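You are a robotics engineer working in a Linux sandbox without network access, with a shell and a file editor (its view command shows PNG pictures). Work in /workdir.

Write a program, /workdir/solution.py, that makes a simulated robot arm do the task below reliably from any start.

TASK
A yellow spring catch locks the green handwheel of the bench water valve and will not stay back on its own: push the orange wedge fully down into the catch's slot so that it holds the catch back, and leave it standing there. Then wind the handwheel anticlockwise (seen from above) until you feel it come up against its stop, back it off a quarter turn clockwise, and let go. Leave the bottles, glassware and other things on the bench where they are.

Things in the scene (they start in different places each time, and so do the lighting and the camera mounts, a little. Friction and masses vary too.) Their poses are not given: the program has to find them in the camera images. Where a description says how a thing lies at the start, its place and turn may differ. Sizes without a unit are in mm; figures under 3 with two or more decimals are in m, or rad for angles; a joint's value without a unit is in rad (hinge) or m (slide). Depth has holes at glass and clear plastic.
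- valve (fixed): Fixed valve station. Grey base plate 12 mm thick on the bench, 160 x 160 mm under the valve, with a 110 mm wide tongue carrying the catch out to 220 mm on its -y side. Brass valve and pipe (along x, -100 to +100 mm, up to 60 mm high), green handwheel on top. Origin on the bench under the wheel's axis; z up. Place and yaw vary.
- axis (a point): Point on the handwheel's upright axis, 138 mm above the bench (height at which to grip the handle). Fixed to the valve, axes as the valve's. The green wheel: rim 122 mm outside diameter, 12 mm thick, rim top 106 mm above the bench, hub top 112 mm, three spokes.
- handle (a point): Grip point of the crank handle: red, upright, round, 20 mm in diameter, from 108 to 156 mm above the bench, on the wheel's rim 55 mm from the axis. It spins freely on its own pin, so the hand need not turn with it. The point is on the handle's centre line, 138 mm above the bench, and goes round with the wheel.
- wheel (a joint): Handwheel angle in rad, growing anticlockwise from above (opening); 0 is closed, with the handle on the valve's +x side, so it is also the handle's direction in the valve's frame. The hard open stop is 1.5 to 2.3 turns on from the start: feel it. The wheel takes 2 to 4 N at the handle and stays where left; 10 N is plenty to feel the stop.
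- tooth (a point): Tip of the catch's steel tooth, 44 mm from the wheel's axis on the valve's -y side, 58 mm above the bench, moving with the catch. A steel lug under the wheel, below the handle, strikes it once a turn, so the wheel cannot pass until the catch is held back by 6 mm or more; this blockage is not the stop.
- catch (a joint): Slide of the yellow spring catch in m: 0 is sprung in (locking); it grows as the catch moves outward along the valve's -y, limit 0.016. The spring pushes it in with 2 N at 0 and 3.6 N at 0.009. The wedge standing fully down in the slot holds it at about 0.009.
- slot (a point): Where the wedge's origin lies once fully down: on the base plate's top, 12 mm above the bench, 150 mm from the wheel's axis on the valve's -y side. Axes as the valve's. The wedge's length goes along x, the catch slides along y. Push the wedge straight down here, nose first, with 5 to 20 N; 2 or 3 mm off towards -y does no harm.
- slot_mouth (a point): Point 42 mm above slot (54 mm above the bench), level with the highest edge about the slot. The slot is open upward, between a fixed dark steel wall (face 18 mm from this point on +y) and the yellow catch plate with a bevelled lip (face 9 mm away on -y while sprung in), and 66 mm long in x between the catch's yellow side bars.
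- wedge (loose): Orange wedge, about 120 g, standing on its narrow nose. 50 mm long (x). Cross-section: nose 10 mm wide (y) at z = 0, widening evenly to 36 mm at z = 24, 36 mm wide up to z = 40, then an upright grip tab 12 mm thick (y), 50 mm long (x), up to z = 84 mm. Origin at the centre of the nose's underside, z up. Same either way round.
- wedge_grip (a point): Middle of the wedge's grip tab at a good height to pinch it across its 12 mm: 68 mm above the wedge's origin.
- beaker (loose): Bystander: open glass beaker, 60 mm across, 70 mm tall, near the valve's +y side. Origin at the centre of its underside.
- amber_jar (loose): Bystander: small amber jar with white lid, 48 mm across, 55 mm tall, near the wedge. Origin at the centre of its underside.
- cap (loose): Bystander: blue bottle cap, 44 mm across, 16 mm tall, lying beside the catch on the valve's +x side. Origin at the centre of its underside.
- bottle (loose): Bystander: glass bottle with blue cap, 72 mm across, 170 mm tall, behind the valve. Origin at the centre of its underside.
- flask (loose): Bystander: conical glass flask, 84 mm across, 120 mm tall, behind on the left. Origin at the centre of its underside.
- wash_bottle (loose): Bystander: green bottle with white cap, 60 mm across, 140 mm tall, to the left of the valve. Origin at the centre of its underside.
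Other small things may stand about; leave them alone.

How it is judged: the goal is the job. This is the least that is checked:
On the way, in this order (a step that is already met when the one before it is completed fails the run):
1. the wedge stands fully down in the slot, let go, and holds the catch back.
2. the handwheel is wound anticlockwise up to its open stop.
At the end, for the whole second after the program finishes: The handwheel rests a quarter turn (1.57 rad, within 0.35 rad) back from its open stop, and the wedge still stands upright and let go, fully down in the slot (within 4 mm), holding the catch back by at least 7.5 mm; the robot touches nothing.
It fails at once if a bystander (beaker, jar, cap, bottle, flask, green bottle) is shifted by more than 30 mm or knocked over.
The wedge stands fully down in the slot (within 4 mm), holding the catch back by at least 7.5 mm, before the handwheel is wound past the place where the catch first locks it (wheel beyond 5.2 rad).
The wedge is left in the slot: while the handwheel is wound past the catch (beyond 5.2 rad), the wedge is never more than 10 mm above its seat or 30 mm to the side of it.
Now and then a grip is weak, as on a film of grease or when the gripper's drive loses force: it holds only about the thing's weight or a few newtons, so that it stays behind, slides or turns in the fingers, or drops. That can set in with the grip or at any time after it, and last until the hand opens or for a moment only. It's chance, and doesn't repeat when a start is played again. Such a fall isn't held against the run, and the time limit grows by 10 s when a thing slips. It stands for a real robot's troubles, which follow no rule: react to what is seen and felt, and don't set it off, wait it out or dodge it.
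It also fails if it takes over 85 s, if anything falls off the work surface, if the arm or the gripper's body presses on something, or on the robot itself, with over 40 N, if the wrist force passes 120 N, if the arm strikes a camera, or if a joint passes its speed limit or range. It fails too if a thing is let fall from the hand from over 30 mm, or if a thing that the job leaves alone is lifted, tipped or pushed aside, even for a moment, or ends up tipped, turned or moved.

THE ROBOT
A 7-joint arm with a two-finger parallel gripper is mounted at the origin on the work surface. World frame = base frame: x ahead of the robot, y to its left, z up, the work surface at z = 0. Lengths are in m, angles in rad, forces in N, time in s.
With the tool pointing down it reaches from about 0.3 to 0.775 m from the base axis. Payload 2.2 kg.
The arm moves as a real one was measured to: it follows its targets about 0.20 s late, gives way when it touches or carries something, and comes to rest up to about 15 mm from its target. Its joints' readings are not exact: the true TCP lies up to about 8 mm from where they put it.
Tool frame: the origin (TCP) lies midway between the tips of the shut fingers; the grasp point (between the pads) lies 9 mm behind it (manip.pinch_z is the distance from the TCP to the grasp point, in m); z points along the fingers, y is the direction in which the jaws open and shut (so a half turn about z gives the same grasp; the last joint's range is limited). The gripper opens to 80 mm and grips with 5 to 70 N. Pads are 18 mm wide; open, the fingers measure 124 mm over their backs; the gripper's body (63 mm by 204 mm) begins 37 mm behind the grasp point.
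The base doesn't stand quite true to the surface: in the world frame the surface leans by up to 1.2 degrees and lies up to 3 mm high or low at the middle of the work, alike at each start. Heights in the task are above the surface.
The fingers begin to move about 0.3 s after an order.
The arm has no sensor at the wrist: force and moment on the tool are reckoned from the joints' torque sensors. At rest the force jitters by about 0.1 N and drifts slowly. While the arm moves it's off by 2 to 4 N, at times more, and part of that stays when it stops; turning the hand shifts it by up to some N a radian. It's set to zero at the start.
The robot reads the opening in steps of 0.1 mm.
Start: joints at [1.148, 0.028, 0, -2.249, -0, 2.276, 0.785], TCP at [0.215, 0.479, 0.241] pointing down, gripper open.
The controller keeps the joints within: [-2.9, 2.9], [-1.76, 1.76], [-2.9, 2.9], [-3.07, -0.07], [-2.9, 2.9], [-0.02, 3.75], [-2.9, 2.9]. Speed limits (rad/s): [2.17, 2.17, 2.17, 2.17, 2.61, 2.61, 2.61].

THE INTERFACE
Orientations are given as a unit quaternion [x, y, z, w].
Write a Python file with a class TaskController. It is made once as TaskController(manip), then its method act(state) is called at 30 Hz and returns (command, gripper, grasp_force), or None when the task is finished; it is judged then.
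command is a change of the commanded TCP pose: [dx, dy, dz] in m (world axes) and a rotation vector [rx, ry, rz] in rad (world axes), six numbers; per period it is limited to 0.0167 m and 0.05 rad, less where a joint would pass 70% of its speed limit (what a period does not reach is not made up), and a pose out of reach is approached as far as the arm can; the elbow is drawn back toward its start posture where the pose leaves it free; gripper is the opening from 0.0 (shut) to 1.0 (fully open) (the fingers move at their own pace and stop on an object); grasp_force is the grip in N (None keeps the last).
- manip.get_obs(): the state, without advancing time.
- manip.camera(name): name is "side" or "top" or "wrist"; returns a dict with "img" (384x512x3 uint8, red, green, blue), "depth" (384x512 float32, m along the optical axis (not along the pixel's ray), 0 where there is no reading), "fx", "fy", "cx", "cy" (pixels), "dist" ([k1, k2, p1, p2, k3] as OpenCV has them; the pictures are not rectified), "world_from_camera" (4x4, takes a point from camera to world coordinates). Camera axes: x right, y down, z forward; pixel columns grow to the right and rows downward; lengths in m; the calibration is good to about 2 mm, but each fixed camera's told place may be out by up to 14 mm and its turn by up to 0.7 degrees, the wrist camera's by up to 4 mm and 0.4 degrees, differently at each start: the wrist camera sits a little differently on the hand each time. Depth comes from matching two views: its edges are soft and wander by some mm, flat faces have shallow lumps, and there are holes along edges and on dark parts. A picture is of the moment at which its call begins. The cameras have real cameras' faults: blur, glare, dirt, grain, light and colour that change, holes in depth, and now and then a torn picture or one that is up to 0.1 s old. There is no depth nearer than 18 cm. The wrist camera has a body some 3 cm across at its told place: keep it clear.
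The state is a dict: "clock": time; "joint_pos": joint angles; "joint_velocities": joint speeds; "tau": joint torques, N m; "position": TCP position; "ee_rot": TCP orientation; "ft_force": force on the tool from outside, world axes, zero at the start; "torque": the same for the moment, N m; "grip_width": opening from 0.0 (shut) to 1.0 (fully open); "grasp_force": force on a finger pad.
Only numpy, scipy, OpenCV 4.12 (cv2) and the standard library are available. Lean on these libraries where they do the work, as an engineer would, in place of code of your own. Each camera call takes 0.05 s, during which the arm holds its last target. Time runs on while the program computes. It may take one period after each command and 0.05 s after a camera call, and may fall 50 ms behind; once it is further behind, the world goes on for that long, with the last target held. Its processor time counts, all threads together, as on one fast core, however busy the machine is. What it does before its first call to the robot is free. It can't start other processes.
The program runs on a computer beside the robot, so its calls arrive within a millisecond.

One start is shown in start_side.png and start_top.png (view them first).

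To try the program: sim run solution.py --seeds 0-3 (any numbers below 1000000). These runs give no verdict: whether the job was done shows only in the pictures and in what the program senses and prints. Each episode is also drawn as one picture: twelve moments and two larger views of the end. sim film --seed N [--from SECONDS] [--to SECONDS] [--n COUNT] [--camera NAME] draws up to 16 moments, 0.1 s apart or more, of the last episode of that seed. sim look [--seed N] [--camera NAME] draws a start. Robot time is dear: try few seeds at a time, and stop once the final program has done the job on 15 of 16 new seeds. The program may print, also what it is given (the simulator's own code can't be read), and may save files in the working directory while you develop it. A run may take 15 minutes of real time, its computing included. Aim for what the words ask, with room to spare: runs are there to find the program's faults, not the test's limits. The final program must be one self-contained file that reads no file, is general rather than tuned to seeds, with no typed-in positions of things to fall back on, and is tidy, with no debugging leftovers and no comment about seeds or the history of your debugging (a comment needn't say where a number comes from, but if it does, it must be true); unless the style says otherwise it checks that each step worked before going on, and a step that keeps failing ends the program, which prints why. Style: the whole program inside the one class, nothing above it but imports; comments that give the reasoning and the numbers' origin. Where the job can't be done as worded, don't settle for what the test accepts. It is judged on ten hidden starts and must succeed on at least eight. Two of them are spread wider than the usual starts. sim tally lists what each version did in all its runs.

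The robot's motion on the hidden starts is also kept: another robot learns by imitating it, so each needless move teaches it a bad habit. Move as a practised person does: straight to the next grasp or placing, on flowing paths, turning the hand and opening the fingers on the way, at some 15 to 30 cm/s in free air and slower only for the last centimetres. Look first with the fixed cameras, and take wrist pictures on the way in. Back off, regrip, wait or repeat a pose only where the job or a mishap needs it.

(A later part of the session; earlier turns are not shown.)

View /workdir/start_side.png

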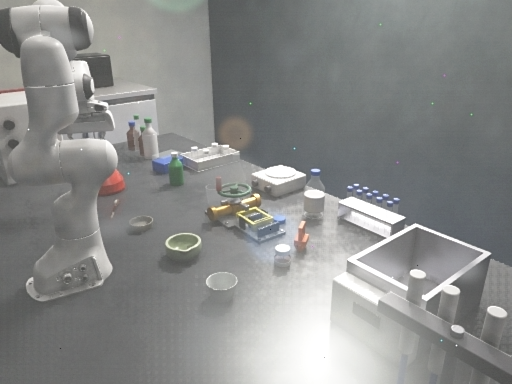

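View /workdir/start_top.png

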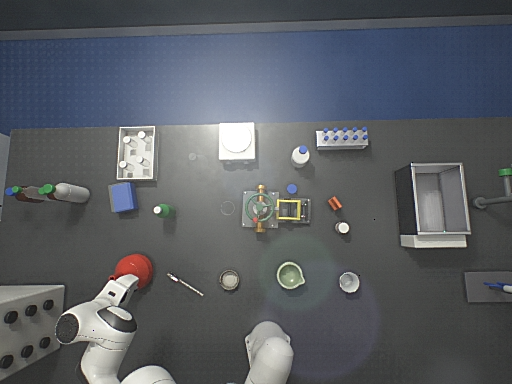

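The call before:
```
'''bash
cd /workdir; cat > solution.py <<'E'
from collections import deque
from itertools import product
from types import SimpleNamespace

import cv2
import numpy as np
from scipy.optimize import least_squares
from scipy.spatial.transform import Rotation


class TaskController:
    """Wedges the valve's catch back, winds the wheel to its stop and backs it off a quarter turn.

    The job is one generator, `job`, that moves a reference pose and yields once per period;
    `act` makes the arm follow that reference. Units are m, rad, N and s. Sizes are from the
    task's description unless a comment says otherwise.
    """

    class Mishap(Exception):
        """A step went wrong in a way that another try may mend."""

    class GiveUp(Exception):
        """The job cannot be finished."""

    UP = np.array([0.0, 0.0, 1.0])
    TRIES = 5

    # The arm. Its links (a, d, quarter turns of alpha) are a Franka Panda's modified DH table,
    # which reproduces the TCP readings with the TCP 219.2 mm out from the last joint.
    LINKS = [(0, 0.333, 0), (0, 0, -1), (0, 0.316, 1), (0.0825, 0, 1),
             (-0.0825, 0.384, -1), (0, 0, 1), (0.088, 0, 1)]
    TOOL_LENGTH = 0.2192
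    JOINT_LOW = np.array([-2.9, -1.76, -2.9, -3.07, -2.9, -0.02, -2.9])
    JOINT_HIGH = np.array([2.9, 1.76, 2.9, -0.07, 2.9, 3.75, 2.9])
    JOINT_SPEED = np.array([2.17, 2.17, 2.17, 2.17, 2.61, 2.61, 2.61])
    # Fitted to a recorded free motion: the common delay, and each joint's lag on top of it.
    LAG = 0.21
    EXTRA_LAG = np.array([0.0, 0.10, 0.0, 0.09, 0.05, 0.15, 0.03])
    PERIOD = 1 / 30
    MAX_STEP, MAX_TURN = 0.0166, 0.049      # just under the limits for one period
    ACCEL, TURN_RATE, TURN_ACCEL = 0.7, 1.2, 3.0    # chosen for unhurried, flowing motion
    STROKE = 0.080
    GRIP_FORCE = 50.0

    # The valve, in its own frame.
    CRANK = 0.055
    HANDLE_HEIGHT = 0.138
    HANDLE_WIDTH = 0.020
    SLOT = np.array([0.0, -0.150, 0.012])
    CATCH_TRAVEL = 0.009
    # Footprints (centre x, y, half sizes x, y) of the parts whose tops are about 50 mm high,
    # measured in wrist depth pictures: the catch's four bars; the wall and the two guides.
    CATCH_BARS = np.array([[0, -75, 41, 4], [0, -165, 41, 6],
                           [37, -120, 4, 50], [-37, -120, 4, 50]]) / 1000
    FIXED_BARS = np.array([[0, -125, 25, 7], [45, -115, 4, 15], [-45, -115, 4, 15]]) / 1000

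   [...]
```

```text
0 top 1 0.18 -0.0003 [0.5561 0.1385 0.0123] -0.295 4.13 [ 0.6123 -0.2155  0.0078] -0.98
0 top2 1 0.16 -0.0003 [0.5563 0.1385 0.0124] -0.296 4.12 [ 0.6128 -0.214   0.0077] -0.97
2 top 1 0.16 0.0007 [0.5106 0.0541 0.0105] -0.248 2.05 [ 0.5354 -0.2553  0.0066] 0.56
2 top2 1 0.16 0.0007 [0.5112 0.0539 0.0106] -0.249 2.10 [ 0.535  -0.2529  0.0069] 0.57
6 top 1 0.17 -0.0003 [0.5276 0.0601 0.0027] -0.063 0.67 [ 0.5637 -0.4169  0.0021] -0.84
6 top2 1 0.16 -0.0003 [0.5275 0.06   0.0027] -0.063 0.68 [ 0.5619 -0.4178  0.0019] -0.86
8 top 1 0.16 0.0025 [0.4959 0.141  0.0081] 0.172 1.81 [ 0.5487 -0.4071  0.0027] 0.27
8 top2 1 0.15 0.0025 [0.4944 0.1412 0.008 ] 0.178 1.73 [ 0.5483 -0.4077  0.0025] 0.31
9 top 1 0.17 -0.0006 [0.5817 0.1667 0.0042] 0.169 3.00 [ 0.5846 -0.1343  0.0015] -1.28
9 top2 1 0.15 -0.0006 [0.5829 0.1663 0.004 ] 0.150 3.04 [ 0.5844 -0.134   0.0013] -1.32
11 top 1 0.18 0.0000 [ 0.4783 -0.0052  0.0047] -0.280 1.12 [ 0.4133 -0.4618  0.0016] -1.30
11 top2 1 0.18 0.0000 [ 0.4781 -0.0049  0.0048] -0.283 1.12 [ 0.4125 -0.4621  0.0014] -1.28
seed 5: ran (22.97 s)
  peaks (forces smoothed over 0.04 s; joint_speed as a share of its limit): {'wrist_N': 18.3, 'joint_speed': 0.33}
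  printed:
    Done: the stop came after 2.07 turns, and the wheel rests 1.55 rad back from it.
seed 6: ran (24.6 s)
  peaks (forces smoothed over 0.04 s; joint_speed as a share of its limit): {'wrist_N': 18.81, 'joint_speed': 0.47}
  printed:
    Done: the stop came after 2.15 turns, and the wheel rests 1.58 rad back from it.
seed 7: ran (23.28 s, 0.05 s of it while the program computed)
  peaks (forces smoothed over 0.04 s; joint_speed as a share of its limit): {'wrist_N': 19.37, 'joint_speed': 0.63}
  printed:
    Done: the stop came after 1.91 turns, and the wheel rests 1.56 rad back from it.
seed 8: ran (24.27 s)
  peaks (forces smoothed over 0.04 s; joint_speed as a share of its limit): {'wrist_N': 20.38, 'joint_speed': 0.46}
  printed:
    Done: the stop came after 1.97 turns, and the wheel rests 1.58 rad back from it.
seed 5 drawn, picture: /workdir/pics/film_18_5.png
seed 6 drawn, picture: /workdir/pics/film_18_6.png
seed 7 drawn, picture: /workdir/pics/film_18_7.png
seed 8 drawn, picture: /workdir/pics/film_18_8.png
4 run
== 5 shift 0.2 survey@0.0 pick_wedg@0.1 carry_wed@5.0 press_wed@7.3 cross_to_@9.5 grip_hand@11.1 wind_to_s@12.9 turn_to@19.4 let_go@20.4 look_at_w@20.9 @21.7
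  turns 2.08 start 1.08 maxF(run) 6.3 seat [[0.8, -0.1, -1.1], [0.8, -0.1, -0.3], [1.7, -0.3, 1.3], [1.8, -0.5, 0.3], [1.4, -0.8, -0.6]] handle [1.17, None, None, None, 1.1, 1.08, 0.06]
  slot xy [(-17, 5), (-7, -2), (-5, -1), (-4, -1), (-4, -1), (-4, -1), (-4, -1), (-3, -1), (-1, 0), (-1, 1), (0, 0)] failed 0 wedge share [0.95, 0.95, 0.98, 0.98, 0.97]
  grip force 50.0 50.0 widths [11.6, 19.1]
  press: err0 [ 0.8 -3.6  2.8] dF max [ 2.3  4.6 16.3] []
== 6 shift -0.3 survey@0.0 pick_wedg@0.1 carry_wed@5.9 press_wed@8.3 cross_to_@10.8 grip_hand@12.4 wind_to_s@14.2 turn_to@20.9 let_go@22.1 look_at_w@22.5 @23.3
  turns 2.16 start 0.63 maxF(run) 7.3 seat [[1.0, -0.4, -0.3], [0.9, -0.3, 1.2], [1.4, -0.4, 2.8], [1.6, -0.6, 2.5], [1.3, -0.8, 1.6]] handle [0.67, None, None, 0.66, 0.64, 0.63, 0.05]
  slot xy [(-17, -2), (-7, -4), (-5, -2), (-5, -2), (-4, -1), (-5, -2), (-4, -1), (-3, -2), (-1, -1), (0, 0), (0, 0)] failed 0 wedge share [0.94, 0.94, 0.98, 0.97, 0.95]
  grip force 50.0 50.0 widths [11.6, 19.1]
  press: err0 [ 1.5 -4.8 -2.4] dF max [ 6.3  4.6 31.5] []
== 7 shift 2.2 survey@0.0 pick_wedg@0.1 carry_wed@5.5 press_wed@7.8 cross_to_@10.3 grip_hand@12.0 wind_to_s@13.9 turn_to@19.6 let_go@20.8 look_at_w@21.2 @22.0
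  turns 1.93 start 2.04 maxF(run) 6.8 seat [[-0.1, -0.1, -11.6], [0.2, 0.1, 5.5], [0.8, -0.1, 5.6], [0.8, -0.3, 4.9], [0.4, -0.5, 4.9]] handle [2.16, None, None, 2.11, 2.06, 2.04, 0.02]
  slot xy [(-13, 2), (-8, -1), (-6, 0), (-5, 0), (-4, 0), (-5, 0), (-4, -1), (-3, 0), (-2, 0), (0, 2), (0, 0)] failed 0 wedge share [0.97, 0.97, 0.96, 0.98, 0.98]
  grip force 49.0 50.0 widths [11.6, 19.1]
  press: err0 [ 4.3 -3.8 -3.4] dF max [15.8  6.2 47. ] []
== 8 shift 2.7 survey@0.0 pick_wedg@0.1 carry_wed@5.9 press_wed@8.6 cross_to_@11.1 grip_hand@12.8 wind_to_s@14.7 turn_to@20.6 let_go@21.8 look_at_w@22.2 @23.0
  turns 1.97 start 1.77 maxF(run) 7.8 seat [[0.4, -0.5, -1.6], [1.1, -0.4, 4.7], [1.7, -0.5, 5.8], [2.1, -0.7, 4.9], [1.6, -1.1, 4.5]] handle [1.81, None, None, None, 1.77, 1.77, 0.03]
  slot xy [(-11, -6), (-6, -5), (-5, -4), (-4, -3), (-4, -2), (-4, -2), (-3, -2), (-2, -2), (-1, -1), (-1, 0), (0, 0)] failed 0 wedge share [0.95, 0.95, 0.99, 0.99, 0.98]
  grip force 22.0 50.0 widths [11.6, 11.8, 19.1]
  press: err0 [ 2.3 -5.  -2. ] dF max [ 5.7  4.4 10.5] []
 3.80 pick_wedge/pinch_tab/arrive/move   p  338.6 -316.3  115.7 | sent-p    3.2  -10.1  -35.0 | e    0.6   -0.6    0.5 | F    4.6   -6.7    0.6 | w 50.0 g 0 wh 1.17
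 3.90 pick_wedge/pinch_tab/arrive/move   p  338.7 -317.1  100.5 | sent-p    3.4   -8.0  -25.1 | e    0.9   -0.3    0.6 | F    4.1   -5.2    0.9 | w 50.0 g 0 wh 1.17
 4.10 pick_wedge/pinch_tab/arrive/move   p  337.2 -318.0   77.6 | sent-p    7.6   -5.2  -11.0 | e    2.8   -0.1    1.2 | F    4.6   -5.5    1.7 | w 50.0 g 0 wh 1.17
 4.17 pick_wedge/pinch_tab/arrive/hold   p  337.9 -318.3   72.8 | sent-p    7.1   -3.9   -6.0 | e    2.1    0.2    0.7 | F    4.5   -5.9    1.1 | w 50.0 g 0 wh 1.17
 4.30 pick_wedge/pinch_tab/close_on/hold p  339.5 -317.5   66.9 | sent-p    5.2   -4.7   -1.7 | e    0.6   -0.8   -2.1 | F    3.9   -6.1    0.6 | w 50.0 g 0 wh 1.17
 4.50 pick_wedge/pinch_tab/close_on/hold p  341.5 -317.1   65.6 | sent-p    1.7   -6.0   -2.5 | e   -1.4   -1.2   -3.1 | F    4.5   -5.3    1.7 | w 50.0 g 0 wh 1.17
 4.70 pick_wedge/pinch_tab/close_on/hold p  341.5 -319.0   64.8 | sent-p    0.9   -3.3   -3.2 | e   -1.4    0.7   -2.5 | F    5.1   -5.8    1.9 | w 43.9 g 0 wh 1.17
 4.90 pick_wedge/pinch_tab/close_on/hold p  341.9 -319.7   63.2 | sent-p   -0.7   -1.5   -1.8 | e   -1.8    1.4   -1.0 | F    5.1   -5.7    1.5 | w 24.5 g 0 wh 1.17
shift 0.000188397539169786 pics 16 cpu [0.0531 0.0551 0.0609 0.0623 0.0954 0.1046]
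```

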